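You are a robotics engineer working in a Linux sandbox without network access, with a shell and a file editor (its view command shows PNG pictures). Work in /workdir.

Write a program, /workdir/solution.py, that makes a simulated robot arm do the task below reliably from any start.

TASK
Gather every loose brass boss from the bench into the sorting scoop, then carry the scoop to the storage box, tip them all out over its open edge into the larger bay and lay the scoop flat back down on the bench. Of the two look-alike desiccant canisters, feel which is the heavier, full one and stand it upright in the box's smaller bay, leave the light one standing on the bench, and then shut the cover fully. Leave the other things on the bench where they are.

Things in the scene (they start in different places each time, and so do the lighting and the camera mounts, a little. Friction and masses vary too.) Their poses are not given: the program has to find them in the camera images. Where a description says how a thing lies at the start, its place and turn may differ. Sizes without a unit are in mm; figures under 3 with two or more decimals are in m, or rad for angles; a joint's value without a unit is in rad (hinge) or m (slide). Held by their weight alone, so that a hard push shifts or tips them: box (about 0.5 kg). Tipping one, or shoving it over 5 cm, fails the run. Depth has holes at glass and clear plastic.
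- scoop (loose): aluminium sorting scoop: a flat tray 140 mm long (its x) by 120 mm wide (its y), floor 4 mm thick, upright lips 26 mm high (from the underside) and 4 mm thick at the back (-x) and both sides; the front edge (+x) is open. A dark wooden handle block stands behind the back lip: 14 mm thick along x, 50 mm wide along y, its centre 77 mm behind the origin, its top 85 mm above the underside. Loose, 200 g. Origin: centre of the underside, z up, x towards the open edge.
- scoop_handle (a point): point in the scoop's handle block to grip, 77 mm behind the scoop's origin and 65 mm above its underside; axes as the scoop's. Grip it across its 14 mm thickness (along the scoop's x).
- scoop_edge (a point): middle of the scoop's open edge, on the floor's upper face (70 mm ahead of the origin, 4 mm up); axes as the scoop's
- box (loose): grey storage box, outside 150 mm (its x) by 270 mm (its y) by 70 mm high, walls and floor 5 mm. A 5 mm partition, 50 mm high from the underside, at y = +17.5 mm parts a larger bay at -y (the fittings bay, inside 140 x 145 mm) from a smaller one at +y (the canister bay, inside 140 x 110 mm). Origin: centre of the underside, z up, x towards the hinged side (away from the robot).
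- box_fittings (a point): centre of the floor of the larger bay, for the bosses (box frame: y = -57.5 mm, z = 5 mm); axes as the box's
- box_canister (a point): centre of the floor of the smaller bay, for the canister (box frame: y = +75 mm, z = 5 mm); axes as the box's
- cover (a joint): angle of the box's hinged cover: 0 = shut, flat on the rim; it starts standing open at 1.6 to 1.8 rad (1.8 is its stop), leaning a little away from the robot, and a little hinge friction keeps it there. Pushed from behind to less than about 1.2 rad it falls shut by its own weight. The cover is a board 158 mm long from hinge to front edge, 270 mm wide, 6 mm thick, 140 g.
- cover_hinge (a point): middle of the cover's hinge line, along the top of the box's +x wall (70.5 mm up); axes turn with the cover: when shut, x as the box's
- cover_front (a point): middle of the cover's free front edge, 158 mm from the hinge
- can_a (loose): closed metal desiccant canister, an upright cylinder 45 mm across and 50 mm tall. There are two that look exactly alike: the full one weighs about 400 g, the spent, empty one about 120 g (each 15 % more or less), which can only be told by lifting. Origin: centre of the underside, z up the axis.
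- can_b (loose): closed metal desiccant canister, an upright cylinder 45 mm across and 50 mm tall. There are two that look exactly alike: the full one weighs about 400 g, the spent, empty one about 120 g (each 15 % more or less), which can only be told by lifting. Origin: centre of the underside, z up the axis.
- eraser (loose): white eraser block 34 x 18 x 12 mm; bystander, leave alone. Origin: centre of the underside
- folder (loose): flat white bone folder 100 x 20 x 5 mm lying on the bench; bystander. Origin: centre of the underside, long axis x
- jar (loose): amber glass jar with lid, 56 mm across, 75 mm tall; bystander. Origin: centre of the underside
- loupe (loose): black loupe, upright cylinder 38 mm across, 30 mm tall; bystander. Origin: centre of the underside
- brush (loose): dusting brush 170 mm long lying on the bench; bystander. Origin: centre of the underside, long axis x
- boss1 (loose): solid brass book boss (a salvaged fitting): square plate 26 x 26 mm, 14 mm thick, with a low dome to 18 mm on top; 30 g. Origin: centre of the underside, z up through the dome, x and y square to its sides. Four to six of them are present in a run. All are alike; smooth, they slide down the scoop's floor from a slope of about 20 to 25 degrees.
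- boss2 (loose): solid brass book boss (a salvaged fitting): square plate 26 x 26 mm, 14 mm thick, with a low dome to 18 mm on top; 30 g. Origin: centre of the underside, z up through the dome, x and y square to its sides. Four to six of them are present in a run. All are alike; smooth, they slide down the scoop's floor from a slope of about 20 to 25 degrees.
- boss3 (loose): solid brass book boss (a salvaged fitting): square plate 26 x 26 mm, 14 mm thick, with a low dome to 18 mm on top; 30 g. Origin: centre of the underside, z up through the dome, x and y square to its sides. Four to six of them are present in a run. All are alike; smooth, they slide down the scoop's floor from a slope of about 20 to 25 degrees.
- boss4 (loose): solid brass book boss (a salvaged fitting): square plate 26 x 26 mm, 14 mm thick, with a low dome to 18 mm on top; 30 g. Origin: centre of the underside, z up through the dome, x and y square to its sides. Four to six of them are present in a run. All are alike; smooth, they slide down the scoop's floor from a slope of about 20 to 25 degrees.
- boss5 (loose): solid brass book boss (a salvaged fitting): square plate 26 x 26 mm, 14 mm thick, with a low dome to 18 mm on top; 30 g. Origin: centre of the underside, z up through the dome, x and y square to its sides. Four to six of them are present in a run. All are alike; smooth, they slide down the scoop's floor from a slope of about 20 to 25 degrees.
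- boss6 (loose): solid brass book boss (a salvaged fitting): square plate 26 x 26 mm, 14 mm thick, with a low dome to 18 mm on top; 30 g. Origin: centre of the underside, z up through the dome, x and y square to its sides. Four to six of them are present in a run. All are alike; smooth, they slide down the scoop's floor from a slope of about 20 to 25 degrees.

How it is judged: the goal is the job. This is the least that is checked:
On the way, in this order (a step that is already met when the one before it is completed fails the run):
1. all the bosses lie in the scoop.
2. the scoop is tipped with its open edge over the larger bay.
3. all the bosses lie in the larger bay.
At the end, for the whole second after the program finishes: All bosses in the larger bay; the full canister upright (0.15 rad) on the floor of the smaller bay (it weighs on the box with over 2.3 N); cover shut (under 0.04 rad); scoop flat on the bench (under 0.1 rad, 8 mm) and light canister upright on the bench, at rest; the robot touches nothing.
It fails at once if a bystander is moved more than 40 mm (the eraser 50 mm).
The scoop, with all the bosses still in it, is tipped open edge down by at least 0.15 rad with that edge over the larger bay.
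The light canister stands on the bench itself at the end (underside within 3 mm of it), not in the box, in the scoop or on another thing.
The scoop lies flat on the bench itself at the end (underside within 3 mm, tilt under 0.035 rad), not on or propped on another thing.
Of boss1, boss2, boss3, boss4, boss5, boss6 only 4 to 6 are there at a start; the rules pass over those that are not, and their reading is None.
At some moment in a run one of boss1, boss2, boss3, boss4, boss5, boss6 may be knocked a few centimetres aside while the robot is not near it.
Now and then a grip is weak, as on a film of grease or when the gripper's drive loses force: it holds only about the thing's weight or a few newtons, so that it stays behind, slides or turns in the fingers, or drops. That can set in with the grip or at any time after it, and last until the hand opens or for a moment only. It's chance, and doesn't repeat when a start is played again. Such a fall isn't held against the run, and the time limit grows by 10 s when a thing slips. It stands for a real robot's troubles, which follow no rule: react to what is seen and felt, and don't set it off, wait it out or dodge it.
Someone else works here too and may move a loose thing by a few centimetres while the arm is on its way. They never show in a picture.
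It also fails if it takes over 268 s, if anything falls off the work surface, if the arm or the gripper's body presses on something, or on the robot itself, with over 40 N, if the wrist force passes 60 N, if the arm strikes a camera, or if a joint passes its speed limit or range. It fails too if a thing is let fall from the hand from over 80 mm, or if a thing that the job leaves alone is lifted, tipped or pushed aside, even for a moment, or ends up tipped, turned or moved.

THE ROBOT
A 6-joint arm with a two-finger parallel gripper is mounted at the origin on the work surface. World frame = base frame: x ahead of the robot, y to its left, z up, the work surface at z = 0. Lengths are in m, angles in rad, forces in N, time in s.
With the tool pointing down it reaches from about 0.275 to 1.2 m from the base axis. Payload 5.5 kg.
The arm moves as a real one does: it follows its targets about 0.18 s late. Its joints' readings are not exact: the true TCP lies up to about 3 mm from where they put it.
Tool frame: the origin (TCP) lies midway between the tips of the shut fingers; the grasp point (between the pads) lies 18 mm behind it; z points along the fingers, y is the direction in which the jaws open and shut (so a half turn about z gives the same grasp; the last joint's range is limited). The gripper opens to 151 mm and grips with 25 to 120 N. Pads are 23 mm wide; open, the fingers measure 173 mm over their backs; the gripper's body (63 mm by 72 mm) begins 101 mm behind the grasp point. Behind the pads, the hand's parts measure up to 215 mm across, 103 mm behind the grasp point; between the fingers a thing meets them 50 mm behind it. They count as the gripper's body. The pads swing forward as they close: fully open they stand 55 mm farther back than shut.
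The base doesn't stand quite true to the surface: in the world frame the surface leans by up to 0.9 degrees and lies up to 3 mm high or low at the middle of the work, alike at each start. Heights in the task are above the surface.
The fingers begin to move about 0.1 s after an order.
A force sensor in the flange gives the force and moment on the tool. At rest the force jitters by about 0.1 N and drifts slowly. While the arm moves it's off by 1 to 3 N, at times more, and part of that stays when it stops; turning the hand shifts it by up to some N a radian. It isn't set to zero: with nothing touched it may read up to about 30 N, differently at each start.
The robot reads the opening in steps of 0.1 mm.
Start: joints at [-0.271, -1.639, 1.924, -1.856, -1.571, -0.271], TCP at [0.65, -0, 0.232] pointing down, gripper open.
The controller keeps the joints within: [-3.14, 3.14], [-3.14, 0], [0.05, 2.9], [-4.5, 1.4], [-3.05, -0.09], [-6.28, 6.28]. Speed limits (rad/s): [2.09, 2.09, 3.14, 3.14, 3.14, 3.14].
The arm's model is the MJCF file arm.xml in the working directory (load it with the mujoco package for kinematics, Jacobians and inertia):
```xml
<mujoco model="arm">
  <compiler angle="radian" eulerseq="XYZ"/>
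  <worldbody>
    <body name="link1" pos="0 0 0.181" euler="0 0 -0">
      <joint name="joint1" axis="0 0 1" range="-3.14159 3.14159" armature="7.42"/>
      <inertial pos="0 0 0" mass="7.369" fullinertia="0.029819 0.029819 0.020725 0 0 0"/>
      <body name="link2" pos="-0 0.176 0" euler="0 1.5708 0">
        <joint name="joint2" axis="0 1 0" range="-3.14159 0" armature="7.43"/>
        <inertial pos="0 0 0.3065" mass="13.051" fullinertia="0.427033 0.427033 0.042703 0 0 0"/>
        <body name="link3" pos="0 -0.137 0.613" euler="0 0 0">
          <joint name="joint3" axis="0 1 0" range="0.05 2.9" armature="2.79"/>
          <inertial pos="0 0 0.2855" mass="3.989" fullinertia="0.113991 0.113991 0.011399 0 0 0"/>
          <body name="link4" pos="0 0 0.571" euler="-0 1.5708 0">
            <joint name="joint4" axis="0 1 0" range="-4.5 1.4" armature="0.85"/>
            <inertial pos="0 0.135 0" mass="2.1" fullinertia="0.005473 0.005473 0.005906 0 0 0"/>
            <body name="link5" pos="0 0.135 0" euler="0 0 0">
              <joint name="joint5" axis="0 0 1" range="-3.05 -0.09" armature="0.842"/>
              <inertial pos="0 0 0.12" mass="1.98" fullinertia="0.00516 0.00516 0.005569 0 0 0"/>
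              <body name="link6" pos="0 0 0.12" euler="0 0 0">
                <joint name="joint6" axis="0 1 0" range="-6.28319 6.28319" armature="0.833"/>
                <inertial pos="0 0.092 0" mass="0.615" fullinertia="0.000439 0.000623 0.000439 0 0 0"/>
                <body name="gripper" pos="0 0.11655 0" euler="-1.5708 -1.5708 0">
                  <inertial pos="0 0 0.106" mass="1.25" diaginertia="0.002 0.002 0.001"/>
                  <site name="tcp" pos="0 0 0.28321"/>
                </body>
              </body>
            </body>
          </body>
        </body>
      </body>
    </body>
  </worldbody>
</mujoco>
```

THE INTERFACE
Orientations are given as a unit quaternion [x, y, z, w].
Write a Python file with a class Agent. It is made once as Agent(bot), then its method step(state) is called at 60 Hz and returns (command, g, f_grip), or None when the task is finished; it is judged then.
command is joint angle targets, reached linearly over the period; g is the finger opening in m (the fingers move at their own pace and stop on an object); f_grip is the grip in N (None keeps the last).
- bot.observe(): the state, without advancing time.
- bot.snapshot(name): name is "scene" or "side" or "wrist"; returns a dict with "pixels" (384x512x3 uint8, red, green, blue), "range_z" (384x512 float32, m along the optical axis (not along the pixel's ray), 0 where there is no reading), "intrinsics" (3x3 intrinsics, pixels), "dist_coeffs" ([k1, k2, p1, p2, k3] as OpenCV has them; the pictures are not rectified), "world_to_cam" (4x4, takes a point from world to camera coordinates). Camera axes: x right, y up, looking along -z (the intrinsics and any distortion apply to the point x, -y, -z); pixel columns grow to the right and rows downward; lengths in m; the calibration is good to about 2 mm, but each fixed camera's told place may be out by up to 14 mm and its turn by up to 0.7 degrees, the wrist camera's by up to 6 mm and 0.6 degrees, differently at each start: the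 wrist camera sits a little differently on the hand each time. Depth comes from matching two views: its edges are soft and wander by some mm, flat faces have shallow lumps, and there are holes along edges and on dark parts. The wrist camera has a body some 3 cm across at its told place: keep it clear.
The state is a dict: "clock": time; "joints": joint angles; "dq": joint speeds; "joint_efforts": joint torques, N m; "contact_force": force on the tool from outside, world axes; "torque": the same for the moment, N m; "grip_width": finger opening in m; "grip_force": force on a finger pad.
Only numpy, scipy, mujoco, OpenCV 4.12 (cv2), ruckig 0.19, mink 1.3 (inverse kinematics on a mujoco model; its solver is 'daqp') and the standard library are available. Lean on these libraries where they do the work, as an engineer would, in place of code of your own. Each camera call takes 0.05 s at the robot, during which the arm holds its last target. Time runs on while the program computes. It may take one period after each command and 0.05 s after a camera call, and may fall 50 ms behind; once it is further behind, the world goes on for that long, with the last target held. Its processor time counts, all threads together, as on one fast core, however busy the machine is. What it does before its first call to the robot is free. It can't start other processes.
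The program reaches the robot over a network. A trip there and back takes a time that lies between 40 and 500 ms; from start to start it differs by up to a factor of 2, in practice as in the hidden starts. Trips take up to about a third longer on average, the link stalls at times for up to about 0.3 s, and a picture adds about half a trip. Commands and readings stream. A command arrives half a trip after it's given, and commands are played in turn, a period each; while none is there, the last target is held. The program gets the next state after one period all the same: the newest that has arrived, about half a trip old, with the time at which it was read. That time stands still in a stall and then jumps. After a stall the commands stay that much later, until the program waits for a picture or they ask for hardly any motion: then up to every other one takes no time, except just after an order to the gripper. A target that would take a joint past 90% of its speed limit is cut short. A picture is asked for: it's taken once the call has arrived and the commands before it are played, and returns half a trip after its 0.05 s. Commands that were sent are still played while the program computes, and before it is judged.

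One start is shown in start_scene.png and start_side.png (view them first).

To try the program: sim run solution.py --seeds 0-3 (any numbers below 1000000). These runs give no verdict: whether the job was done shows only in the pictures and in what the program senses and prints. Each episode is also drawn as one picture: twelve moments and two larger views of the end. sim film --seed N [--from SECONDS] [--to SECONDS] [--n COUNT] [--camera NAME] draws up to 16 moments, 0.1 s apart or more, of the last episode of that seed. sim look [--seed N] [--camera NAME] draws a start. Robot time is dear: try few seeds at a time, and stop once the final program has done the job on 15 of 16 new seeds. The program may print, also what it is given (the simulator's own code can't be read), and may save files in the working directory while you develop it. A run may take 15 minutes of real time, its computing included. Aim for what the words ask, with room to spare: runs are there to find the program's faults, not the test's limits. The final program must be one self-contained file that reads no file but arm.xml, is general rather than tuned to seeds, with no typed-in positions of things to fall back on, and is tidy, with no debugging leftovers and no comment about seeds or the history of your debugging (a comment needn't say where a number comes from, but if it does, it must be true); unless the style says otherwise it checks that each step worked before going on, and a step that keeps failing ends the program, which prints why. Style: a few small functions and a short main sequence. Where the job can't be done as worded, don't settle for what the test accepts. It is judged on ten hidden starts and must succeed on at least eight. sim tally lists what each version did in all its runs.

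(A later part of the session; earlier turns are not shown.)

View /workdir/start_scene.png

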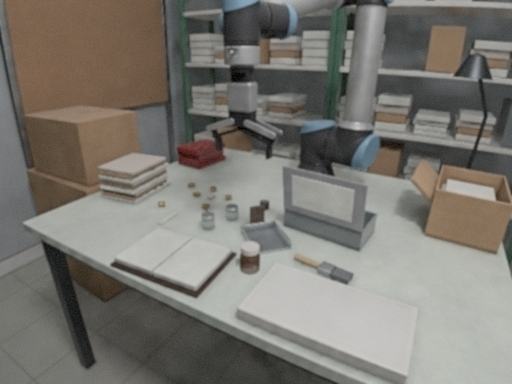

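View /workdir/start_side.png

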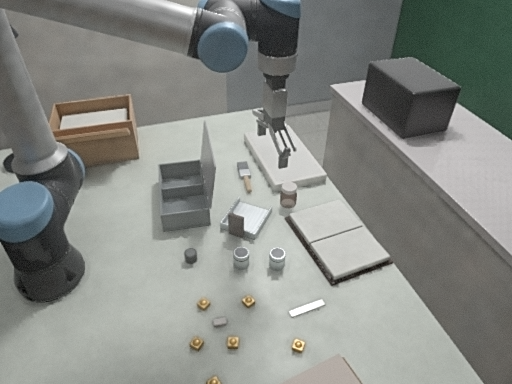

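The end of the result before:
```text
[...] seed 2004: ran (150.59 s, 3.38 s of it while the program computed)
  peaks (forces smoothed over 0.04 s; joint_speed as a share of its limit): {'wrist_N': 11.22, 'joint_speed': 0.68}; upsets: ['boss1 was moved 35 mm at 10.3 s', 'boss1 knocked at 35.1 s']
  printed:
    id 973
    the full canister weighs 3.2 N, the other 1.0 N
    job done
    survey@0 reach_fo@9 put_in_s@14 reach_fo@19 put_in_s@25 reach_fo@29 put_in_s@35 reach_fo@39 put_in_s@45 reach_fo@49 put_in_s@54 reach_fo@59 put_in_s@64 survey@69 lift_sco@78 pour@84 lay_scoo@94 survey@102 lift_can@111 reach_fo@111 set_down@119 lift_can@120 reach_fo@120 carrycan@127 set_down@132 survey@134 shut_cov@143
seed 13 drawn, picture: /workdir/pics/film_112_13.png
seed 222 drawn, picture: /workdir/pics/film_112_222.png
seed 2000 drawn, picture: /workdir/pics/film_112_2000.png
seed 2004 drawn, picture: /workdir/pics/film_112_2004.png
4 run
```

```bash
cd /workdir && wc -l solution.py && cat solution.py | head -420
```

```bash
cd /workdir && sed -n '421,900p' solution.py
```

View /workdir/pics/film_112_2000.png

```text
810 solution.py
"""Scoop the brass bosses into the storage box, add the full canister and shut the cover.

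Everything is found with the wrist camera, and looked at again just before it is touched.
Steps are generators that yield one command a period. A step that finds it has not worked
raises Setback; any load is then put back, the bench is surveyed afresh and the step is retried.
Poses are 4x4 matrices. The hand frame is the tool frame turned so that z points up the fingers.
"""
from collections import deque
from contextlib import suppress
from functools import partial
from itertools import pairwise, product
from types import SimpleNamespace

import cv2
import mink
import mujoco
import numpy as np
import ruckig
from numpy.linalg import inv, norm
from scipy.optimize import least_squares
from scipy.spatial.transform import Rotation

DT = 1 / 60
TOOL_TO_HAND = np.diag([1.0, -1.0, -1.0, 1.0])
WRIST_LEVER = 0.12  # from the axis of joint 4 to the tool's axis when it points down
HOVER = 0.12  # fingertip height at which a load clears all but the open cover
OVER = 0.27  # fingertip height that clears the open cover
HIGH = 0.36  # fingertip height for the survey
CARRY = 0.09  # height of the carried scoop's underside
GAP = 0.003  # things are let go this far above their support, as contact is very stiff
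BUMP = 20.0  # change of wrist force that stops a move
TRIES = 6

BOSS_HEIGHT, BOSS_OPENING, BOSS_GRIP = 0.018, 0.046, 25.0
CAN_HEIGHT, CAN_OPENING, CAN_GRIP = 0.051, 0.069, 35.0
HANDLE_OPENING, HANDLE_GRIP = 0.030, 60.0
WEIGHT_STEP = 1.2  # a clear difference between the canisters, which differ by at least 2 N

# Shapes are unions of blocks (x0, x1, y0, y1, z0, z1), each in its own frame.
# So that a fit cannot match the wrong face, the scoop's floor is extended downwards and the box's walls are mid-planes.
SCOOP = np.array([(-70, 70, -60, 60, -30, 4), (-70, -66, -60, 60, 0, 26), (-70, 70, -60, -56, 0, 26),
                  (-70, 70, 56, 60, 0, 26), (-84, -70, -25, 25, 0, 85)]) / 1000
BOX = np.array([(-72.5, 72.5, -132.5, 132.5, 0, 5), (-72.5, 72.5, 17.5, 17.5, 0, 50),
                (-72.5, -72.5, -132.5, 132.5, 0, 70), (72.5, 72.5, -132.5, 132.5, 0, 70),
                (-72.5, 72.5, -132.5, -132.5, 0, 70), (-72.5, 72.5, 132.5, 132.5, 0, 70)]) / 1000
TRAY = np.array([(-66, 58, -52, 52, -10, 50)]) / 1000  # where a boss's top is if it lies safely in the scoop
LARGE_BAY = np.array([(-73, 73, -133, 18, -10, 68)]) / 1000
SMALL_BAY = np.array([(-66, 66, 24, 126, -10, 68)]) / 1000
OPEN_COVER = np.array([(70, 125, -137, 137, 65, 240)]) / 1000
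COVER_FRONT = np.array([(-68, -50, -120, 120, 0, 260)]) / 1000
SCOOP_BERTH = np.array([(-110, 72, -62, 62, 0, 1000), (-130, -20, -45, 45, 90, 1000)]) / 1000

ANY_WAY, LEVEL = np.eye(6), np.eye(6)[[0, 1, 3]]  # which of x, y, z, yaw, pitch, roll a fit may change
HEIGHT, YELLOW = 3, 4  # columns of a point cloud after x, y, z: height above the bench, and yellowness


class Setback(Exception):
    """A step has not worked; the message says why."""


def require(condition, complaint):
    if not condition:
        raise Setback(complaint)


# ---------------------------------------------------------------- geometry

def pose(x=0.0, y=0.0, z=0.0, yaw=0.0, pitch=0.0, roll=0.0):
    matrix = np.eye(4)
    matrix[:3, :3] = Rotation.from_euler("ZYX", [yaw, pitch, roll]).as_matrix()
    matrix[:3, 3] = x, y, z
    return matrix


def coordinates(frame):
    return np.r_[frame[:3, 3], Rotation.from_matrix(frame[:3, :3]).as_euler("ZYX")]


def yaw_of(frame):
    return np.arctan2(frame[1, 0], frame[0, 0])


def wrap(angle):
    return (angle + np.pi) % (2 * np.pi) - np.pi


def at_height(frame, z):
    """The level frame at height z, straight above or below the given one."""
    return pose(*frame[:2, 3], z, yaw_of(frame))


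def alike(one, other, shift, turn):
    change = coordinates(inv(one) @ other)
    return norm(change[:3]) < shift and norm(change[3:]) < turn


def local(frame, points):
    return (points[..., :3] - frame[:3, 3]) @ frame[:3, :3]


def distance(shape, frame, points):
    """Signed distance of points from a shape placed at a frame."""
    points = local(frame, points)[..., None, :]
    beyond = np.maximum(shape[:, 0::2] - points, points - shape[:, 1::2])
    return (norm(np.maximum(beyond, 0), axis=-1) + np.minimum(beyond.max(-1), 0)).min(-1)


def clearance(shape, frame, obstacles):
    """Room around a shape, disregarding a few stray depth readings."""
    return np.sort(np.r_[distance(shape, frame, obstacles), np.ones(5)])[4]


def hand_shape(opening):
    """Space swept by pads, knuckles, links, body and camera as the hand comes straight down."""
    half = opening / 2
    return np.array([(-0.012, 0.012, half, half + 0.011, 0, 1), (-0.012, 0.012, -half - 0.011, -half, 0, 1),
                     (-0.013, 0.013, -half - 0.021, half + 0.021, 0.048, 1),
                     (-0.022, 0.022, -half - 0.034, half + 0.034, 0.058, 1),
                     (-0.045, 0.045, -0.045, 0.045, 0.115, 1), (0.07, 0.12, -0.04, 0.015, 0.2, 1)])


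# ---------------------------------------------------------------- perception

def thin(points, cell):
    """Keep one point per cell."""
    keys = np.floor((points[:, :3] + 0.1) / cell).astype(np.int64) @ [1, 1 << 16, 1 << 32]
    return points[np.unique(keys, return_index=True)[1]]


def around(points, centre, radius):
    return points[norm(points[:, :2] - centre[:2], axis=1) < radius]


def between(points, low, high):
    return points[(points[:, HEIGHT] > low) & (points[:, HEIGHT] < high)]


def bench_plane(points):
    """Coefficients (a, b, c) of the bench, z = a x + b y + c."""
    low = points[::11][np.abs(points[::11, 2]) < 0.018]
    rows = np.c_[low[:, :2], np.ones(len(low))]
    plane = np.array([0, 0, np.median(low[:, 2])])
    for band in (0.008, 0.005, 0.003, 0.002, 0.002, 0.002):
        near = np.abs(rows @ plane - low[:, 2]) < band
        plane = np.linalg.lstsq(rows[near], low[near, 2], rcond=None)[0]
    return plane


def yellowness(pixels, bench):
    """Saturation of the yellow pixels and 0 for the rest, taking the bench's pixels as grey."""
    tint = np.median(pixels[bench][::11], axis=0)
    balanced = cv2.transform(pixels[:, None], np.diag(tint.mean() / tint))
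    hue, saturation, _ = cv2.cvtColor(balanced, cv2.COLOR_RGB2HSV)[:, 0].T
    return saturation * ((hue >= 14) & (hue <= 28) & (saturation >= 40))


def on_bench(view, frame):
    """The pose below a frame of a thing that stands on the bench."""
    (a, b, c), (x, y) = view.plane, frame[:2, 3]
    return pose(x, y, a * x + b * y + c, 0, -a, b) @ pose(yaw=yaw_of(frame))


def outline(points):
    """Smallest rectangle round some points, seen from above; yaw is along its short side."""
    centre, size, angle = cv2.minAreaRect(points[:, :2].astype(np.float32) * 1000)
    top = np.percentile(points[:, [2, HEIGHT]], 97, axis=0)
    return SimpleNamespace(points=points, place=np.r_[np.array(centre) / 1000, top[0]], height=top[1],
                           size=np.sort(size) / 1000, yaw=np.radians(angle + 90 * (size[0] > size[1])))


def blobs(points, cell=0.003):
    """Outlines of the groups of points that hang together, seen from above."""
    if len(points) == 0:
        return []
    index = tuple(((points[:, :2] - points[:, :2].min(0)) / cell).astype(int).T)
    grid = np.zeros(np.max(index, axis=1) + 1, np.uint8)
    grid[index] = 1
    labels = cv2.connectedComponents(grid)[1][index]
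    return [outline(points[labels == k]) for k in np.flatnonzero(np.bincount(labels) >= 25)]


def sized(blob, size, tolerance):
    return np.abs(blob.size - size).max() < tolerance


def split_bosses(points):
    """Part a brass lump into the fewest groups that are each no larger than a boss."""
    xy = points[:, :2].astype(np.float32)
    for count in range(1, 7):
        _, labels, centres = cv2.kmeans(xy, count, None, (cv2.TERM_CRITERIA_MAX_ITER, 20, 0), 5, cv2.KMEANS_PP_CENTERS)
        groups = [labels.ravel() == k for k in range(count)]
        if all(np.percentile(norm(xy[group] - centre, axis=1), 95) < 0.0195 for group, centre in zip(groups, centres)):
            return [outline(points[group]) for group in groups]
    return []


def looks_brass(lump):
    """Tell bosses from the brush's wooden handle, which is narrow, low, dull and even in colour."""
    pale, vivid = np.percentile(lump.points[:, YELLOW], [10, 90])
    width = np.ptp(np.percentile(lump.points[:, :2] @ (np.cos(lump.yaw), np.sin(lump.yaw)), [15, 85]))
    shiny, wide = vivid > 92 or vivid - pale > 36, width > 0.0148
    return shiny and wide if lump.size[1] > 0.045 else shiny or wide or lump.height > 0.024


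def find_bosses(points, accept=looks_brass):
    """Low yellow lumps that pass a test, less their reflections on taller things."""
    bosses = []
    for lump in blobs(between(points[points[:, YELLOW] > 0], 0.008, 0.15)):
        low, middle, high = np.percentile(lump.points[:, HEIGHT], [25, 50, 75])
        lump = outline(between(lump.points, 0, middle + 0.008))
        squat = high - low < 0.02 and middle < 0.095
        if squat and lump.size[0] > 0.012 and 0.02 < lump.size[1] < 0.16 and accept(lump):
            bosses += split_bosses(thin(lump.points, (0.002, 0.002, 1)))
    return bosses


def find_canisters(points):
    """Level discs of a canister lid's size and height."""
    tops = blobs(between(points, CAN_HEIGHT - 0.005, CAN_HEIGHT + 0.012))
    return [top for top in tops if sized(top, 0.042, 0.009) and len(around(top.points, top.place, 0.012)) > 30
            and np.std(around(top.points, top.place, 0.014)[:, HEIGHT]) < 0.002]


def fit(shape, points, starts, free=ANY_WAY):
    """Pose of a shape among some points, refined along the free coordinates from the best of some starts."""
    points = around(points, np.mean(starts, axis=0)[:3, 3], norm(shape[0, 1:4:2]) + 0.11)
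    points = thin(between(points[points[:, YELLOW] == 0], 0.0025, 0.2), 0.004)
    walls = between(points, 0.012, 1)
    walls = walls[::len(walls) // 400 + 1]
    best = min(starts, key=lambda start: np.minimum(np.abs(distance(shape, start, walls)), 0.012).sum())
    for band in (0.015, 0.006):
        near = points[np.abs(distance(shape, best, points)) < band]
        require(len(near) > 80, "the scoop or the box is not where it was expected")
        near = near[::len(near) // 1000 + 1]
        move = least_squares(lambda move: distance(shape, best @ pose(*move @ free), near), np.zeros(len(free)),
                             loss="cauchy", f_scale=band / 4, x_scale="jac", max_nfev=15).x
        best = best @ pose(*move @ free)
    return best


def refit(shape, points, old, free):
    """Pose of the scoop or the box, allowing for its having been moved a few centimetres."""
    steps = np.linspace(-0.045, 0.045, 7)
    return fit(shape, points, [pose(dx, dy) @ old @ pose(yaw=turn)
                               for dx, dy, turn in product(steps, steps, (-0.3, -0.15, 0, 0.15, 0.3))], free)


def find_box(view, guess=None):
    if guess is None:
        rims = [rim for rim in blobs(between(view.points, 0.045, 0.076), 0.005) if sized(rim, (0.155, 0.275), 0.035)]
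        require(rims, "the box is not to be seen")
        guess = pose(*rims[0].place, wrap(2 * rims[0].yaw) / 2)
    return refit(BOX, between(view.points, 0.06, 0.072), on_bench(view, guess), LEVEL)


def scoop_guesses(view, points, last):
    """Sets of starts for the scoop: by each thing that is like its upright handle, then tilted near its last pose."""
    for top in blobs(between(points, 0.079, 0.1), 0.004):
        if sized(top, (0.016, 0.05), 0.012):
            yield [on_bench(view, pose(*top.place, top.yaw + side + turn) @ pose(0.077))
                   for side, turn in product((0, np.pi), np.linspace(-0.3, 0.3, 7))]
    if last is not None:
        steps = np.linspace(-0.08, 0.08, 9)
        yield [on_bench(view, last) @ pose(dx, dy / 2, 0.075 * abs(np.sin(tilt)), turn, tilt)
               for dx, dy, turn, tilt in product(steps, steps[::2], (-0.25, 0, 0.25), np.linspace(-0.9, 0.75, 12))]


def find_scoop(view, box, last):
    """The first fit that explains both a whole tray and a handle."""
    points = view.points[distance(np.vstack([BOX, OPEN_COVER]), box, view.points) > 0.008]
    for starts in scoop_guesses(view, points, last):
        with suppress(Setback):
            scoop = fit(SCOOP, points, starts)
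            matches = thin(points[np.abs(distance(SCOOP, scoop, points)) < 0.003], 0.004)
            if len(matches) > 1200 and np.sum(local(scoop, matches)[:, 2] > 0.05) > 15:
                return scoop
    raise Setback("the scoop is not to be seen")


def scoop_in_hand(view, expected):
    """Pose of the held scoop in the hand frame, allowing for its having slid or turned in the fingers."""
    starts = [view.hand @ pose(z=-slid) @ expected @ pose(-0.077, 0, 0.06, 0, sag, swing) @ pose(0.077, 0, -0.06)
              for slid, sag, swing in product((0, 0.012, 0.024, 0.036), (0, 0.1, 0.2, 0.3), (-0.3, 0, 0.3))]
    return inv(view.hand) @ fit(SCOOP, view.points, starts)


def top_in_hand(view):
    """Height above the fingertips of the top of the thing between the pads."""
    x, y, z = view.near.T
    top = z[(np.abs(x) < 0.007) & (np.abs(y) < 0.005) & (z < 0.045)]
    require(len(top) > 20, "nothing is seen between the fingers")
    return np.percentile(top, 80)


def camera_error(view):
    """Apparent shift of the shut fingers' outer links, whose near faces end at a known spot of the hand."""
    x, y, z = view.near.T
    links = (z > 0.08) & (z < 0.13)
    face = np.abs(x - np.percentile(x[links], 75)) < 0.0015
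    seen = [np.median(x[face]), np.percentile(y[face & links], [5, 95]).mean(), np.percentile(z[face], 1)]
    return np.array(seen) - (0.0215, 0, 0.0657)


# ---------------------------------------------------------------- the robot

class Robot:
    """Guarded straight-line moves, gripper and wrist camera."""

    def __init__(self, bot):
        self.bot = bot
        self.arm = mink.Configuration(mujoco.MjModel.from_xml_path("arm.xml"))
        self.task = mink.FrameTask("tcp", "site", position_cost=1.0, orientation_cost=1.0)
        self.state = bot.observe()
        self.arm.update(np.array(self.state["joints"]))
        self.trail = deque([self.state["joints"]], maxlen=8)
        self.opening, self.grip = 0.0, None
        shot = bot.snapshot("wrist")
        self.mount = inv(self.hand) @ inv(shot["world_to_cam"])
        self.mount_error = np.zeros(3)
        rows, columns = shot["range_z"].shape
        pixels = np.dstack(np.meshgrid(np.arange(columns), np.arange(rows))).astype(np.float32)
        rays = cv2.undistortPoints(pixels.reshape(-1, 1, 2), shot["intrinsics"], np.array(shot["dist_coeffs"]))
        self.rays = np.dstack([rays.reshape(rows, columns, 2), np.ones((rows, columns))]) * (1, -1, -1)

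    @property
    def hand(self):
        """The commanded pose of the hand."""
        return self.arm.get_transform_frame_to_world("tcp", "site").as_matrix() @ TOOL_TO_HAND

    @property
    def holding(self):
        return self.grip is not None and self.state["grip_width"] > 0.006

    def tick(self, force_before=None):
        """Send one command. If the wrist force has jumped since force_before, back off instead."""
        if force_before is not None and norm(self.state["contact_force"] - force_before) > BUMP:
            self.arm.update(np.array(self.trail[0]))
            yield from self.settle()
            raise Setback("the hand bumped into something")
        self.trail.append(self.state["joints"])
        yield self.arm.q, self.opening, self.grip or BOSS_GRIP

    def settle(self, force_before=None):
        for _ in range(120):
            if np.abs(self.arm.q - self.state["joints"]).max() < 0.001:
                return
            yield from self.tick(force_before)

    def wait(self, seconds):
        for _ in range(round(seconds / DT)):
            yield from self.tick()

    def weigh(self):
        """Weight borne by the first wrist joint, whose torque is steadier than the force sensor."""
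        yield from self.wait(0.25)
        torques = []
        for _ in range(15):
            yield from self.tick()
            torques.append(self.state["joint_efforts"][3])
        return -np.mean(torques) / WRIST_LEVER

    def move(self, target, speed=0.5, turn=1.4, accel=1.5, about=np.eye(4), settle=True):
        """Take a frame fixed to the hand (about) along a straight line to the target pose."""
        start, goal = coordinates(self.hand @ about), coordinates(target)
        swing = wrap(goal[3] - start[3])
        winding = self.arm.q[0] - self.arm.q[5] + swing
        if abs(winding) > (3.8 if abs(swing) > 0.5 else 4.9):  # the long way round keeps the last joint in range
            swing -= np.sign(winding) * 2 * np.pi
        goal[3] = start[3] + swing
        request, path = ruckig.InputParameter(6), ruckig.Trajectory(6)
        request.current_position, request.target_position = start, np.where(np.abs(goal - start) < 1e-5, start, goal)
        request.max_velocity = [speed] * 3 + [turn] * 3
        request.max_acceleration = [accel] * 3 + [3 * accel] * 3
        request.max_jerk = [12] * 3 + [40] * 3
        request.synchronization = ruckig.Synchronization.Phase
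        ruckig.Ruckig(6).calculate(request, path)
        force_before, to_tool = self.state["contact_force"], inv(about) @ TOOL_TO_HAND
        for time in np.arange(0, path.duration, DT):
            self.task.set_target(mink.SE3.from_matrix(pose(*path.at_time(min(time + DT, path.duration))[0]) @ to_tool))
            for _ in range(2):
                self.arm.integrate_inplace(mink.solve_ik(self.arm, [self.task], DT, "daqp", limits=[]), DT)
            yield from self.tick(force_before)
        if settle:
            yield from self.settle(force_before)

    def rise(self, z=HOVER):
        if self.hand[2, 3] < z - 0.002:
            yield from self.move(pose(z=z - self.hand[2, 3]) @ self.hand, settle=False)

    def lower(self, target):
        """Line up with the target, then go along the fingers to it, slowly at the end."""
        drop = self.hand[2, 3] - target[2, 3]
        yield from self.move(target @ pose(z=max(drop, 0)), settle=False)
        if drop > 0.03:
            yield from self.move(target @ pose(z=0.012), speed=0.25, accel=1.0, settle=False)
        yield from self.move(target, speed=0.04)

    def jaws(self, opening, grip=None):
        """Order an opening or a grip, and wait until the fingers have got there or stopped on something."""
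        self.opening, self.grip = opening, grip
        first = last = self.state["grip_width"]
        since = self.state["clock"]
        for _ in range(120):
            width, clock = self.state["grip_width"], self.state["clock"]
            if abs(width - last) > 0.0003:
                last, since = width, clock
            if abs(width - opening) < 0.002 or (abs(width - first) > 0.002 and clock - since > 0.15):
                return
            yield from self.tick()

    def deposit(self, target):
        """Lower the load to the target and let go; meeting the support a little early counts as arriving."""
        try:
            yield from self.lower(target)
        except Setback:
            require(self.hand[2, 3] - target[2, 3] < 0.012, "the load met something on its way down")
        require(self.holding, "the load slipped from the fingers")
        yield from self.jaws(self.state["grip_width"] + 0.011)

    def look(self):
```

```text
        """A view: the bench plane, the points that rise from it, and the points near the fingers in the hand frame."""
        shot = self.bot.snapshot("wrist")
        hand, depth = inv(shot["world_to_cam"]) @ inv(self.mount), shot["range_z"]
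        near = (self.rays * depth[..., None]) @ self.mount[:3, :3].T + (self.mount[:3, 3] - self.mount_error)
        fingers = (np.abs(near[..., 0]) < 0.045) & (np.abs(near[..., 1]) < 0.12) & (near[..., 2] > -0.012)
        smeared = np.hypot(*np.gradient(np.where(depth > 0, depth, np.nan))) > 0.016 * depth
        free = (depth > 0) & ~smeared & (cv2.dilate(fingers.astype(np.uint8), np.ones((7, 7))) == 0)
        world = near[free] @ hand[:3, :3].T + hand[:3, 3]
        plane = bench_plane(world)
        height = world[:, 2] - world[:, :2] @ plane[:2] - plane[2]
        points = np.c_[world, height, yellowness(shot["pixels"][free], np.abs(height) < 0.002)]
        return SimpleNamespace(plane=plane, points=between(points, 0.0025, 0.26), hand=hand, near=near[fingers])


# ---------------------------------------------------------------- finding and handling things

def survey(robot, scene):
    """Sweep the camera over the bench from left to right and note where everything is."""
    yield from robot.rise(HIGH)
    robot.opening, robot.grip, views = 0.0, None, []
    for y in np.linspace(0.46, -0.38, 5):
        yield from robot.move(pose(0.45, y, HIGH, -np.pi / 2))
        yield from robot.jaws(0.0)
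        if scene.box is None and not views:
            robot.mount_error += camera_error(robot.look())
        views.append(robot.look())
    scene.plane = views[2].plane
    scene.points = around(np.vstack([view.points for view in views]), np.array([0.5, 0]), 0.65)
    scene.points = scene.points[norm(scene.points[:, :2], axis=1) > 0.27]  # nearer the base is the arm itself
    scene.tall = thin(between(scene.points, 0.1, 1), 0.008)
    scene.box = find_box(scene, scene.box)
    scene.scoop = find_scoop(scene, scene.box, scene.scoop)


def porch(scene):
    """The spot off the large bay's end from which the box is entered without meeting the cover."""
    return scene.box @ pose(-0.02, -0.25)


def clear_of_cover(scene, route):
    line = np.vstack([np.linspace(start[:3, 3], end[:3, 3], 40) for start, end in pairwise(route)])
    return distance(OPEN_COVER, scene.box, line).min() > 0.07


def travel(robot, scene, target, speed=0.5):
    """Go to a hover pose directly, by the porch or over the cover; stay above it if something tall is too near."""
    yield from robot.rise()
    if clearance(hand_shape(max(robot.opening, 0.045)), target, around(scene.tall, target[:3, 3], 0.2)) < 0.012:
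        target = at_height(target, OVER)
    here, via = robot.hand, pose(*porch(scene)[:2, 3], HOVER, yaw_of(target))
    routes = [[target], [via, target]] if max(here[2, 3], target[2, 3]) < OVER - 0.01 else []
    route = next((route for route in routes if clear_of_cover(scene, [here, *route])), None)
    if route is None:
        yield from robot.rise(OVER)
        route = [at_height(target, OVER), target]
    for stop in route:
        yield from robot.move(stop, speed, settle=stop is target)


def best_grasp(robot, scene, grasps, opening, points):
    """Of some (hand pose, penalty) pairs, the pose with enough room and least turning, and its room."""
    centre, yaw = grasps[0][0][:3, 3], yaw_of(robot.hand)
    obstacles = np.vstack([thin(between(around(points, centre, 0.1), 0.004, 1), 0.003), around(scene.tall, centre, 0.2)])
    rooms = [clearance(hand_shape(opening), grasp, obstacles) for grasp, _ in grasps]
    best = np.argmax([min(room, 0.007) - penalty - 0.0004 * abs(wrap(yaw_of(grasp) - yaw))
                      for room, (grasp, penalty) in zip(rooms, grasps)])
    return grasps[best][0], rooms[best]


def nearest(things, place):
    require(things, "a thing is no longer where it was seen")
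    return min(things, key=lambda thing: norm(thing.place[:2] - place[:2]))


def reach_for(robot, scene, thing, find, grasps_of, opening):
    """Bring the open fingers round a thing, looking from hover height and again from just above it."""
    grasp, _ = best_grasp(robot, scene, grasps_of(thing), opening, scene.points)
    for _ in range(4):
        yield from robot.rise()
        robot.opening = opening
        yield from travel(robot, scene, at_height(grasp, HOVER) @ pose(-0.025))
        yield from robot.jaws(opening)
        points, expected = robot.look().points, thing.place
        thing = nearest(find(around(points, expected, 0.15)), expected)
        grasp, room = best_grasp(robot, scene, grasps_of(thing), opening, points)
        if norm(thing.place[:2] - expected[:2]) > 0.012:
            continue
        require(room > 0.001, "there is no room for the fingers")
        yield from robot.move(at_height(grasp, robot.hand[2, 3]), settle=False)
        yield from robot.move(at_height(grasp, thing.place[2] + 0.025), speed=0.25, accel=1.0)
        below = find(around(robot.look().points, thing.place, 0.1))
        if any(norm(seen.place[:2] - thing.place[:2]) < 0.005 for seen in below):
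            yield from robot.lower(grasp)
            return thing
    raise Setback("a thing is not seen where the fingers are")


def set_down(robot, scene, spot, top):
    """Stand the held thing below a spot, where its top will be a given height above the bench."""
    if norm(robot.hand[:2, 3] - spot[:2, 3]) > 0.05:
        yield from travel(robot, scene, at_height(spot, HOVER), speed=0.3)
    require(robot.holding, "the load slipped from the fingers")
    view = robot.look()
    yield from robot.deposit(on_bench(view, spot) @ pose(z=GAP + max(top - top_in_hand(view), 0.0)))


def take(robot, scene, thing, grip):
    """Close the fingers, and note how to put the thing back."""
    yield from robot.jaws(0.0, grip)
    require(robot.holding, "the fingers closed on nothing")
    spot = robot.hand
    scene.put_back = lambda: set_down(robot, scene, spot, thing.height)


# ---------------------------------------------------------------- bosses

def boss_grasps(boss):
    """Square across the middle if there is room, otherwise off-centre or askew."""
    x, y, top = boss.place
    tip = max(top - boss.height + 0.004, top - 0.013)
    return [(pose(x, y, tip, boss.yaw + quarter * np.pi / 2 + skew) @ pose(shift), 0.006 * abs(skew) + 0.25 * abs(shift))
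            for quarter, skew, shift in product(range(4), (0, -0.25, 0.25, -0.5, 0.5), (0, -0.007, 0.007))]


def loose_bosses(scene, points):
    """Bosses that are neither in the scoop nor poured into the large bay."""
    if scene.tipped:
        points = points[distance(LARGE_BAY, scene.box, points) > 0]
    return [boss for boss in find_bosses(points) if distance(TRAY, scene.scoop, boss.place) > 0]


def scooped_bosses(scene):
    tray = scene.points[distance(TRAY, scene.scoop, scene.points) < 0.015]
    return [boss for boss in find_bosses(tray, lambda lump: True) if distance(TRAY, scene.scoop, boss.place) <= 0]


def free_slot(scoop, view, width):
    """Rearmost spot on the scoop's floor, for choice in one of two rows, with room for a boss and the fingers."""
    half = width / 2 + 0.002
    footprint = np.array([(-half, half, -half - 0.01, half + 0.01, 0, 1)])
    brass = thin(between(view.points[view.points[:, YELLOW] > 0], 0.012, 0.06), 0.003)
    slots = [(scoop @ pose(x, y, 0.004), 0.0015 * (abs(y) < 0.02))
             for x, y in product(np.arange(-0.042, 0.045, 0.003), (-0.023, 0.023, -0.012, 0.012, 0))]
    slot, _ = max(slots, key=lambda slot: min(clearance(footprint, slot[0], brass), 0.004) - slot[1])
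    require(clearance(footprint, slot, brass) > 0.001, "there is no room in the scoop")
    return slot


def put_in_scoop(robot, scene, boss):
    sides = [(scene.scoop @ pose(z=0.01, yaw=yaw), 0) for yaw in (0, np.pi)]
    side, _ = best_grasp(robot, scene, sides, 0.08, scene.tall)
    yield from travel(robot, scene, at_height(side, HOVER) @ pose(-0.06))
    require(robot.holding, "a boss slipped from the fingers")
    view = robot.look()
    scene.scoop = refit(SCOOP, view.points, on_bench(view, scene.scoop), LEVEL)
    slot = free_slot(scene.scoop, view, max(robot.state["grip_width"], 0.025))
    hang = max(np.clip(boss.height, BOSS_HEIGHT, 0.027) - top_in_hand(view), 0.0)
    yield from robot.deposit(slot @ pose(z=hang + GAP, yaw=np.pi * (side is sides[1][0])))


def gather_bosses(robot, scene):
    """Put every loose boss into the scoop, and see that none has gone missing."""
    loose = loose_bosses(scene, scene.points)
    expected = len(loose) + len(scooped_bosses(scene))
    for boss in sorted(loose, key=lambda boss: -norm(boss.place - scene.scoop[:3, 3])):
        boss = yield from reach_for(robot, scene, boss, partial(loose_bosses, scene), boss_grasps, BOSS_OPENING)
        yield from take(robot, scene, boss, BOSS_GRIP)
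        yield from put_in_scoop(robot, scene, boss)
    if loose:
        yield from survey(robot, scene)
    require(not loose_bosses(scene, scene.points), "a boss still lies loose")
    require(len(scooped_bosses(scene)) >= max(expected, 0 if scene.tipped else 4), "too few bosses are in the scoop")


# ---------------------------------------------------------------- scoop

def scoop_flat(scene):
    return alike(scene.scoop, on_bench(scene, scene.scoop), 0.004, 0.03)


def in_reach(hand):
    """Whether both the fingers and the wrist keep well away from the base."""
    return min(norm((hand @ pose(z=z))[:2, 3]) for z in (0, 0.4)) > 0.33


def free_berth(scene, grasp):
    """The nearest clear patch of bench for the scoop and the hand that grasps it."""
    centre, grasp = scene.scoop[:3, 3], inv(scene.scoop) @ grasp
    own = distance(np.vstack([SCOOP, TRAY]), scene.scoop, scene.points) < 0.012
    obstacles = thin(between(around(scene.points[~own], centre, 0.35), 0.0045, 1), 0.006)
    steps = np.linspace(-0.16, 0.16, 17)
    spots = [on_bench(scene, pose(dx, dy) @ scene.scoop) for dx, dy in product(steps, steps[:10])]
    spots = [spot for spot in spots if in_reach(spot @ grasp) and local(scene.box, spot[:3, 3])[1] < -0.2]

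    def room(spot):
        near = around(obstacles, spot[:3, 3], 0.22)
        return min(clearance(SCOOP_BERTH, spot, near), clearance(hand_shape(HANDLE_OPENING), spot @ grasp, near), 0.015)

    spot = max(spots, key=lambda spot: room(spot) - 0.02 * norm(spot[:3, 3] - centre), default=None)
    require(spot is not None and room(spot) > 0.002, "there is no clear place for the scoop")
    return spot


def check_scoop(robot, scene):
    """Make sure that the scoop sits in the fingers as it did; returns the view of all else."""
    require(robot.holding, "the scoop slipped from the fingers")
    view = robot.look()
    before, scene.held = scene.held, scoop_in_hand(view, scene.held)
    scene.scoop = robot.hand @ scene.held
    require(alike(before, scene.held, 0.008, 0.08), "the scoop has shifted in the fingers")
    view.points = view.points[distance(SCOOP, scene.scoop @ pose(z=0.005), view.points) > 0.008]
    return view


def handle_grasps(scoop, leans=(0,)):
    """Deep and central if there is room; the camera is on the side that will face away from the cover."""
    return [(scoop @ pose(-0.077, y, z, np.pi / 2, lean), 0.2 * (abs(y) + z) + 0.003 * abs(lean))
            for lean, z, y in product(leans, (0.04, 0.056), (0, -0.012, 0.012))]


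def lift_scoop(robot, scene):
    """Grip the handle and lift a little. A scoop that lies propped up or cramped is only taken to a clear place."""
    grasp, _ = handle_grasps(scene.scoop)[0]
    flat = scoop_flat(scene)
    yield from robot.rise()
    robot.opening = HANDLE_OPENING
    yield from travel(robot, scene, at_height(grasp, max(HOVER, grasp[2, 3] + 0.1)) @ pose(-0.06))
    yield from robot.jaws(HANDLE_OPENING)
    view = robot.look()
    scene.scoop = refit(SCOOP, view.points, scene.scoop, ANY_WAY)
    others = view.points[distance(SCOOP, scene.scoop, view.points) > 0.012]
    grasp, room = best_grasp(robot, scene, handle_grasps(scene.scoop), HANDLE_OPENING, others)
    handy = flat and room > 0.002
    if room <= 0.002:
        leaning = [pair for pair in handle_grasps(scene.scoop, (0, -0.45, 0.45, -0.7, 0.7)) if in_reach(pair[0])]
        require(leaning, "the scoop is out of reach")
        grasp, room = best_grasp(robot, scene, leaning, HANDLE_OPENING, others)
        require(room > 0.001, "there is no room for the hand at the scoop's handle")
        yield from robot.rise(HIGH)
    scene.berth = scene.scoop if handy else free_berth(scene, grasp)
    yield from robot.lower(grasp)
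    yield from robot.jaws(0.0, HANDLE_GRIP)
    scene.held, scene.put_back = inv(grasp) @ scene.scoop, lambda: lay_scoop(robot, scene)
    yield from robot.move(pose(z=0.015) @ grasp, speed=0.1)
    check_scoop(robot, scene)
    require(handy, "the scoop lies awkwardly and is moved first")


def backed_off(scene, frame):
    """A frame moved away from the box's end, if need be, until the scoop and hand can swing round there."""
    return scene.box @ pose(y=min(-0.29 - local(scene.box, frame[:3, 3])[1], 0)) @ inv(scene.box) @ frame


def carry_scoop(robot, scene, spot):
    """Raise and level the scoop and take it above a spot, turning it well away from the cover."""
    edge, goal = scene.held @ pose(0.07), at_height(spot, spot[2, 3] + CARRY)
    limits = dict(speed=0.3, turn=1.1, accel=0.8, settle=False)
    yield from robot.move(at_height(robot.hand @ edge, goal[2, 3]), about=edge, **limits)
    for stop in (backed_off(scene, robot.hand @ scene.held), backed_off(scene, goal), goal):
        yield from robot.move(stop, about=scene.held, **limits)
        require(robot.holding, "the scoop slipped from the fingers")
        scene.scoop = stop
    yield from robot.settle()


def pour(robot, scene):
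    """Tip the scoop about its open edge over the large bay, slowly while the bosses start to slide."""
    yield from carry_scoop(robot, scene, porch(scene) @ pose(yaw=np.pi / 2))
    scene.box = find_box(check_scoop(robot, scene), scene.box)
    x = 0.002  # this view shows the walls' near faces, which puts the box slightly towards the camera
    for z, tilt, turn in ((CARRY, 0, 0.5), (0.074, 0.3, 0.5), (0.058, 0.55, 0.16), (0.058, 0.72, 0.4)):
        require(robot.holding, "the scoop slipped from the fingers")
        yield from robot.move(scene.box @ pose(x, -0.09, z, np.pi / 2, tilt), speed=0.2, turn=turn, accel=0.8,
                              about=scene.held @ pose(0.07), settle=False)
        scene.scoop, scene.tipped = robot.hand @ scene.held, scene.tipped or tilt > 0
    yield from robot.wait(0.8)


def lay_scoop(robot, scene):
    if not alike(robot.hand @ scene.held, scene.berth, 0.03, 0.3):
        yield from carry_scoop(robot, scene, scene.berth)
    require(robot.holding, "the scoop slipped from the fingers")
    view = robot.look()
    scene.held, scene.scoop = scoop_in_hand(view, scene.held), on_bench(view, scene.berth)
    target = scene.scoop @ pose(z=GAP + 0.001) @ inv(scene.held)
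    yield from robot.move(pose(z=0.012) @ target, speed=0.2, accel=0.8, settle=False)
    yield from robot.deposit(target)
    yield from robot.jaws(HANDLE_OPENING)


def box_bosses(robot, scene):
    if scoop_flat(scene):
        yield from gather_bosses(robot, scene)
    if scooped_bosses(scene) or not scoop_flat(scene):
        yield from lift_scoop(robot, scene)
        yield from pour(robot, scene)
        yield from lay_scoop(robot, scene)
        yield from survey(robot, scene)
    require(not loose_bosses(scene, scene.points) and not scooped_bosses(scene), "a boss is not in the large bay")
    require(scoop_flat(scene), "the scoop does not lie flat")


# ---------------------------------------------------------------- canisters and cover

def can_grasps(can):
    return [(pose(*can.place, yaw) @ pose(z=-0.032), 0) for yaw in np.arange(16) * np.pi / 8]


def lift_canister(robot, scene, can):
    """Lift a canister just clear of the bench; returns it as last seen, and its weight."""
    can = yield from reach_for(robot, scene, can, find_canisters, can_grasps, CAN_OPENING)
    unloaded = yield from robot.weigh()
    yield from take(robot, scene, can, CAN_GRIP)
    yield from robot.move(pose(z=0.015) @ robot.hand, speed=0.05, accel=0.3)
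    loaded = yield from robot.weigh()
    require(robot.holding and top_in_hand(robot.look()) > 0.023, "the canister slid in the fingers")
    return can, loaded - unloaded


def lift_full_canister(robot, scene):
    """Lift the canisters in turn until the one in the hand is clearly the heavier."""
    cans = find_canisters(scene.points)
    require(len(cans) == 2, "two upright canisters are not to be seen")
    for turn in (0, 1, 0):
        cans[turn], weight = yield from lift_canister(robot, scene, cans[turn])
        if weight > scene.lightest + WEIGHT_STEP:
            print(f"the full canister weighs {weight:.1f} N, the other {scene.lightest:.1f} N")
            return
        scene.lightest = min(scene.lightest, weight)
        yield from scene.put_back()
    raise Setback("the canisters feel alike")


def canister_stored(scene):
    return any(abs(can.height - CAN_HEIGHT - 0.005) < 0.004
               for can in find_canisters(scene.points[distance(SMALL_BAY, scene.box, scene.points) < 0]))


def box_canister(robot, scene):
    bay = pose(-0.005, 0.075, 0, np.pi)
    if not canister_stored(scene):
        yield from lift_full_canister(robot, scene)
        yield from travel(robot, scene, at_height(scene.box @ bay, HOVER), speed=0.3)
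        scene.box = find_box(robot.look(), scene.box)
        yield from set_down(robot, scene, scene.box @ bay, CAN_HEIGHT + 0.005)
        yield from survey(robot, scene)
    require(canister_stored(scene), "the full canister does not stand in the small bay")
    require(any(abs(can.height - CAN_HEIGHT) < 0.0035 and distance(SMALL_BAY, scene.box, can.place) > 0
                for can in find_canisters(scene.points)), "the light canister does not stand on the bench")


def shut_cover(robot, scene):
    """Push the cover from behind, just below its top edge, until it falls; then see that it lies flat."""
    for x, z, speed in ((0.155, OVER, 0.5), (0.155, 0.195, 0.3), (0.01, 0.195, 0.12), (0.03, 0.25, 0.3)):
        yield from robot.move(scene.box @ pose(x, 0, z, np.pi), speed, settle=False)
    yield from robot.wait(1.2)
    points = robot.look().points
    front = points[distance(COVER_FRONT, scene.box, points) < 0, HEIGHT]
    require(len(front) > 100 and abs(np.median(front) - 0.0765) < 0.003, "the cover is not shut")


# ---------------------------------------------------------------- main sequence

def job(robot):
    scene = SimpleNamespace(box=None, scoop=None, tipped=False, lightest=np.inf)
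    for step in (survey, box_bosses, box_canister, shut_cover):
        for attempt in range(TRIES):
            try:
                if robot.holding:
                    yield from scene.put_back()
                if attempt and step is not survey:
                    yield from survey(robot, scene)
                yield from step(robot, scene)
                break
            except Setback as setback:
                print(f"{robot.state['clock']:.1f} s, {step.__name__}: {setback}")
        else:
            print(f"giving up: {step.__name__} failed {TRIES} times")
            return
    print("job done")


class Agent:
    def __init__(self, bot):
        self.robot = Robot(bot)
        self.commands = job(self.robot)

    def step(self, state):
        self.robot.state = state
        return next(self.commands, None)
```

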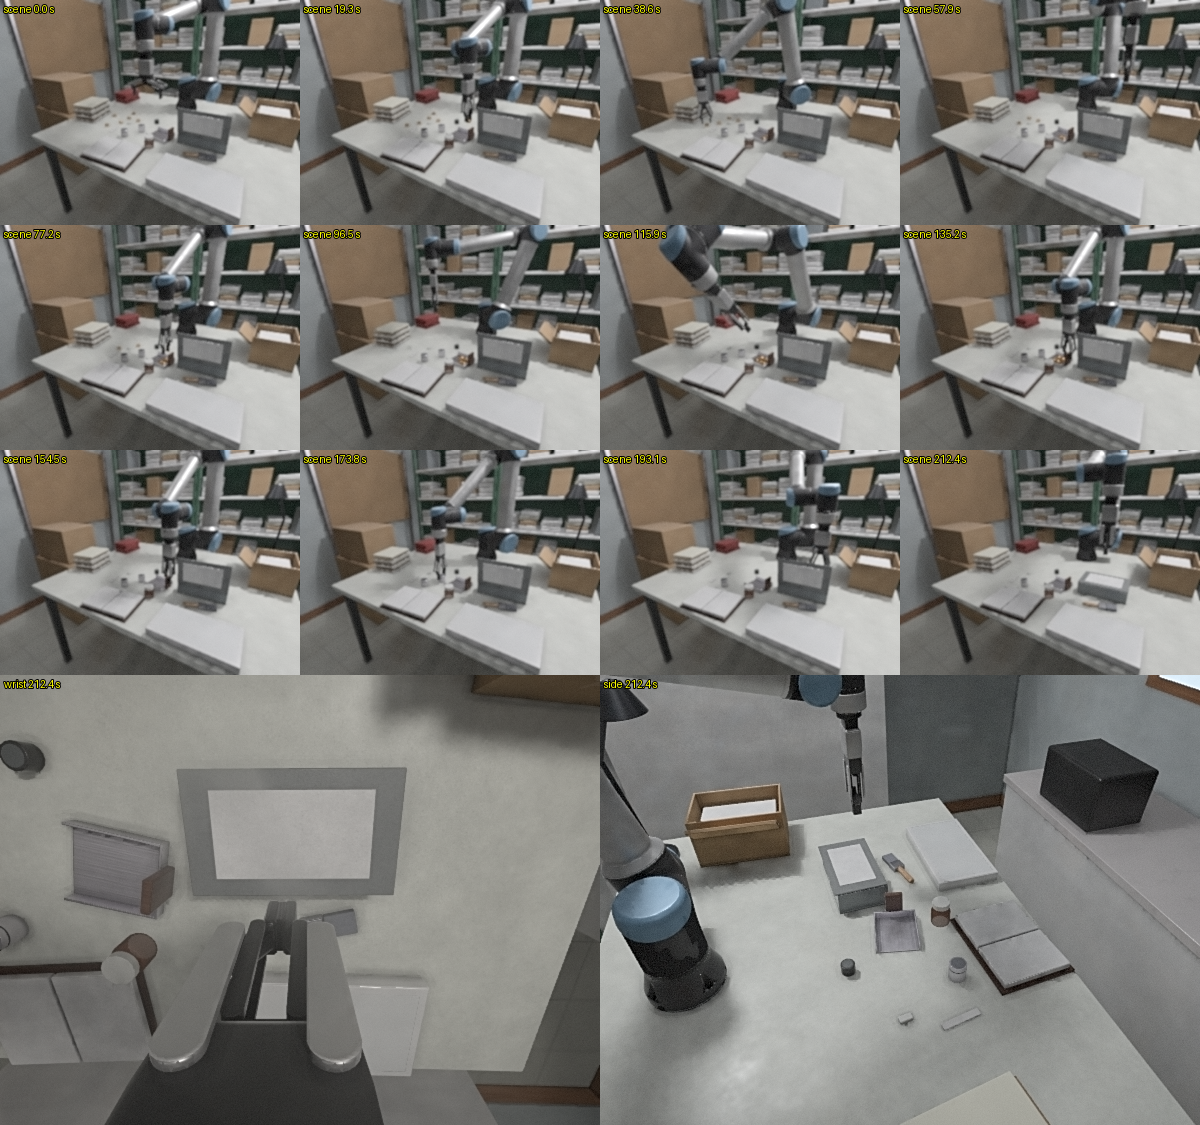

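```bash
cd /workdir && sed -i 's/which differ by at least 2 N/which differ by about 2 N or more/' solution.py && (python -m pyflakes solution.py 2>&1 | head) ; awk 'length>122' solution.py | wc -l; md5sum solution.py; sim run solution.py --seeds 3000-3007 2>&1 | tail -80
```

```text
0
34559e5ec01e464e9730b74e9d833133  solution.py
seed 3000: ran (201.29 s, 3.14 s of it while the program computed)
  peaks (forces smoothed over 0.04 s; joint_speed as a share of its limit): {'wrist_N': 9.77, 'joint_speed': 0.87}; upsets: ['boss1 was moved 17 mm at 10.3 s']
  printed:
    19.5 s, box_bosses: a boss slipped from the fingers
    37.7 s, box_bosses: a boss slipped from the fingers
    the full canister weighs 3.2 N, the other 1.0 N
    job done
seed 3001: ran (140.93 s, 1.87 s of it while the program computed)
  peaks (forces smoothed over 0.04 s; joint_speed as a share of its limit): {'wrist_N': 11.58, 'joint_speed': 0.71}; upsets: ['boss1 knocked at 46.4 s']
  printed:
    the full canister weighs 3.4 N, the other 1.1 N
    job done
seed 3002: ran (146.22 s, 2.12 s of it while the program computed)
  peaks (forces smoothed over 0.04 s; joint_speed as a share of its limit): {'wrist_N': 8.34, 'joint_speed': 0.73}; upsets: ['boss5 knocked at 8.6 s']
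  printed:
    the full canister weighs 4.0 N, the other 1.1 N
    job done
seed 3003: ran (134.58 s, 2.28 s of it while the program computed)
  peaks (forces smoothed over 0.04 s; joint_speed as a share of its limit): {'wrist_N': 8.71, 'joint_speed': 0.75}; upsets: ['boss6 knocked at 50.1 s']
  printed:
    the full canister weighs 4.1 N, the other 0.9 N
    job done
seed 3004: ran (154.13 s, 2.73 s of it while the program computed)
  peaks (forces smoothed over 0.04 s; joint_speed as a share of its limit): {'wrist_N': 9.51, 'joint_speed': 0.77}; upsets: ['boss2 knocked at 43.2 s']
  printed:
    74.2 s, box_bosses: the scoop has shifted in the fingers
    the full canister weighs 4.1 N, the other 1.1 N
    job done
seed 3005: ran (156.17 s, 2.68 s of it while the program computed)
  peaks (forces smoothed over 0.04 s; joint_speed as a share of its limit): {'wrist_N': 10.24, 'joint_speed': 0.68}; upsets: ['scoop was moved 35 mm at 15.9 s', 'boss6 knocked at 19.1 s']
  printed:
    27.3 s, box_bosses: a boss slipped from the fingers
    the full canister weighs 4.2 N, the other 0.9 N
    job done
seed 3006: ran (161.67 s, 2.04 s of it while the program computed)
  peaks (forces smoothed over 0.04 s; joint_speed as a share of its limit): {'wrist_N': 8.27, 'joint_speed': 0.74}; upsets: ['boss1 was moved 27 mm at 12.4 s', 'boss1 knocked at 17.9 s']
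  printed:
    the full canister weighs 3.6 N, the other 1.3 N
    job done
seed 3007: ran (137.4 s, 2.52 s of it while the program computed)
  peaks (forces smoothed over 0.04 s; joint_speed as a share of its limit): {'wrist_N': 8.41, 'joint_speed': 0.69}; upsets: ['scoop was moved 22 mm at 16.5 s', 'boss5 knocked at 51.6 s']
  printed:
    the full canister weighs 4.1 N, the other 1.1 N
    121.0 s, box_canister: the full canister does not stand in the small bay
    job done
seed 3000 drawn, picture: /workdir/pics/film_120_3000.png
seed 3001 drawn, picture: /workdir/pics/film_120_3001.png
seed 3002 drawn, picture: /workdir/pics/film_120_3002.png
seed 3003 drawn, picture: /workdir/pics/film_120_3003.png
seed 3004 drawn, picture: /workdir/pics/film_120_3004.png
seed 3005 drawn, picture: /workdir/pics/film_120_3005.png
seed 3006 drawn, picture: /workdir/pics/film_120_3006.png
seed 3007 drawn, picture: /workdir/pics/film_120_3007.png
8 run
```

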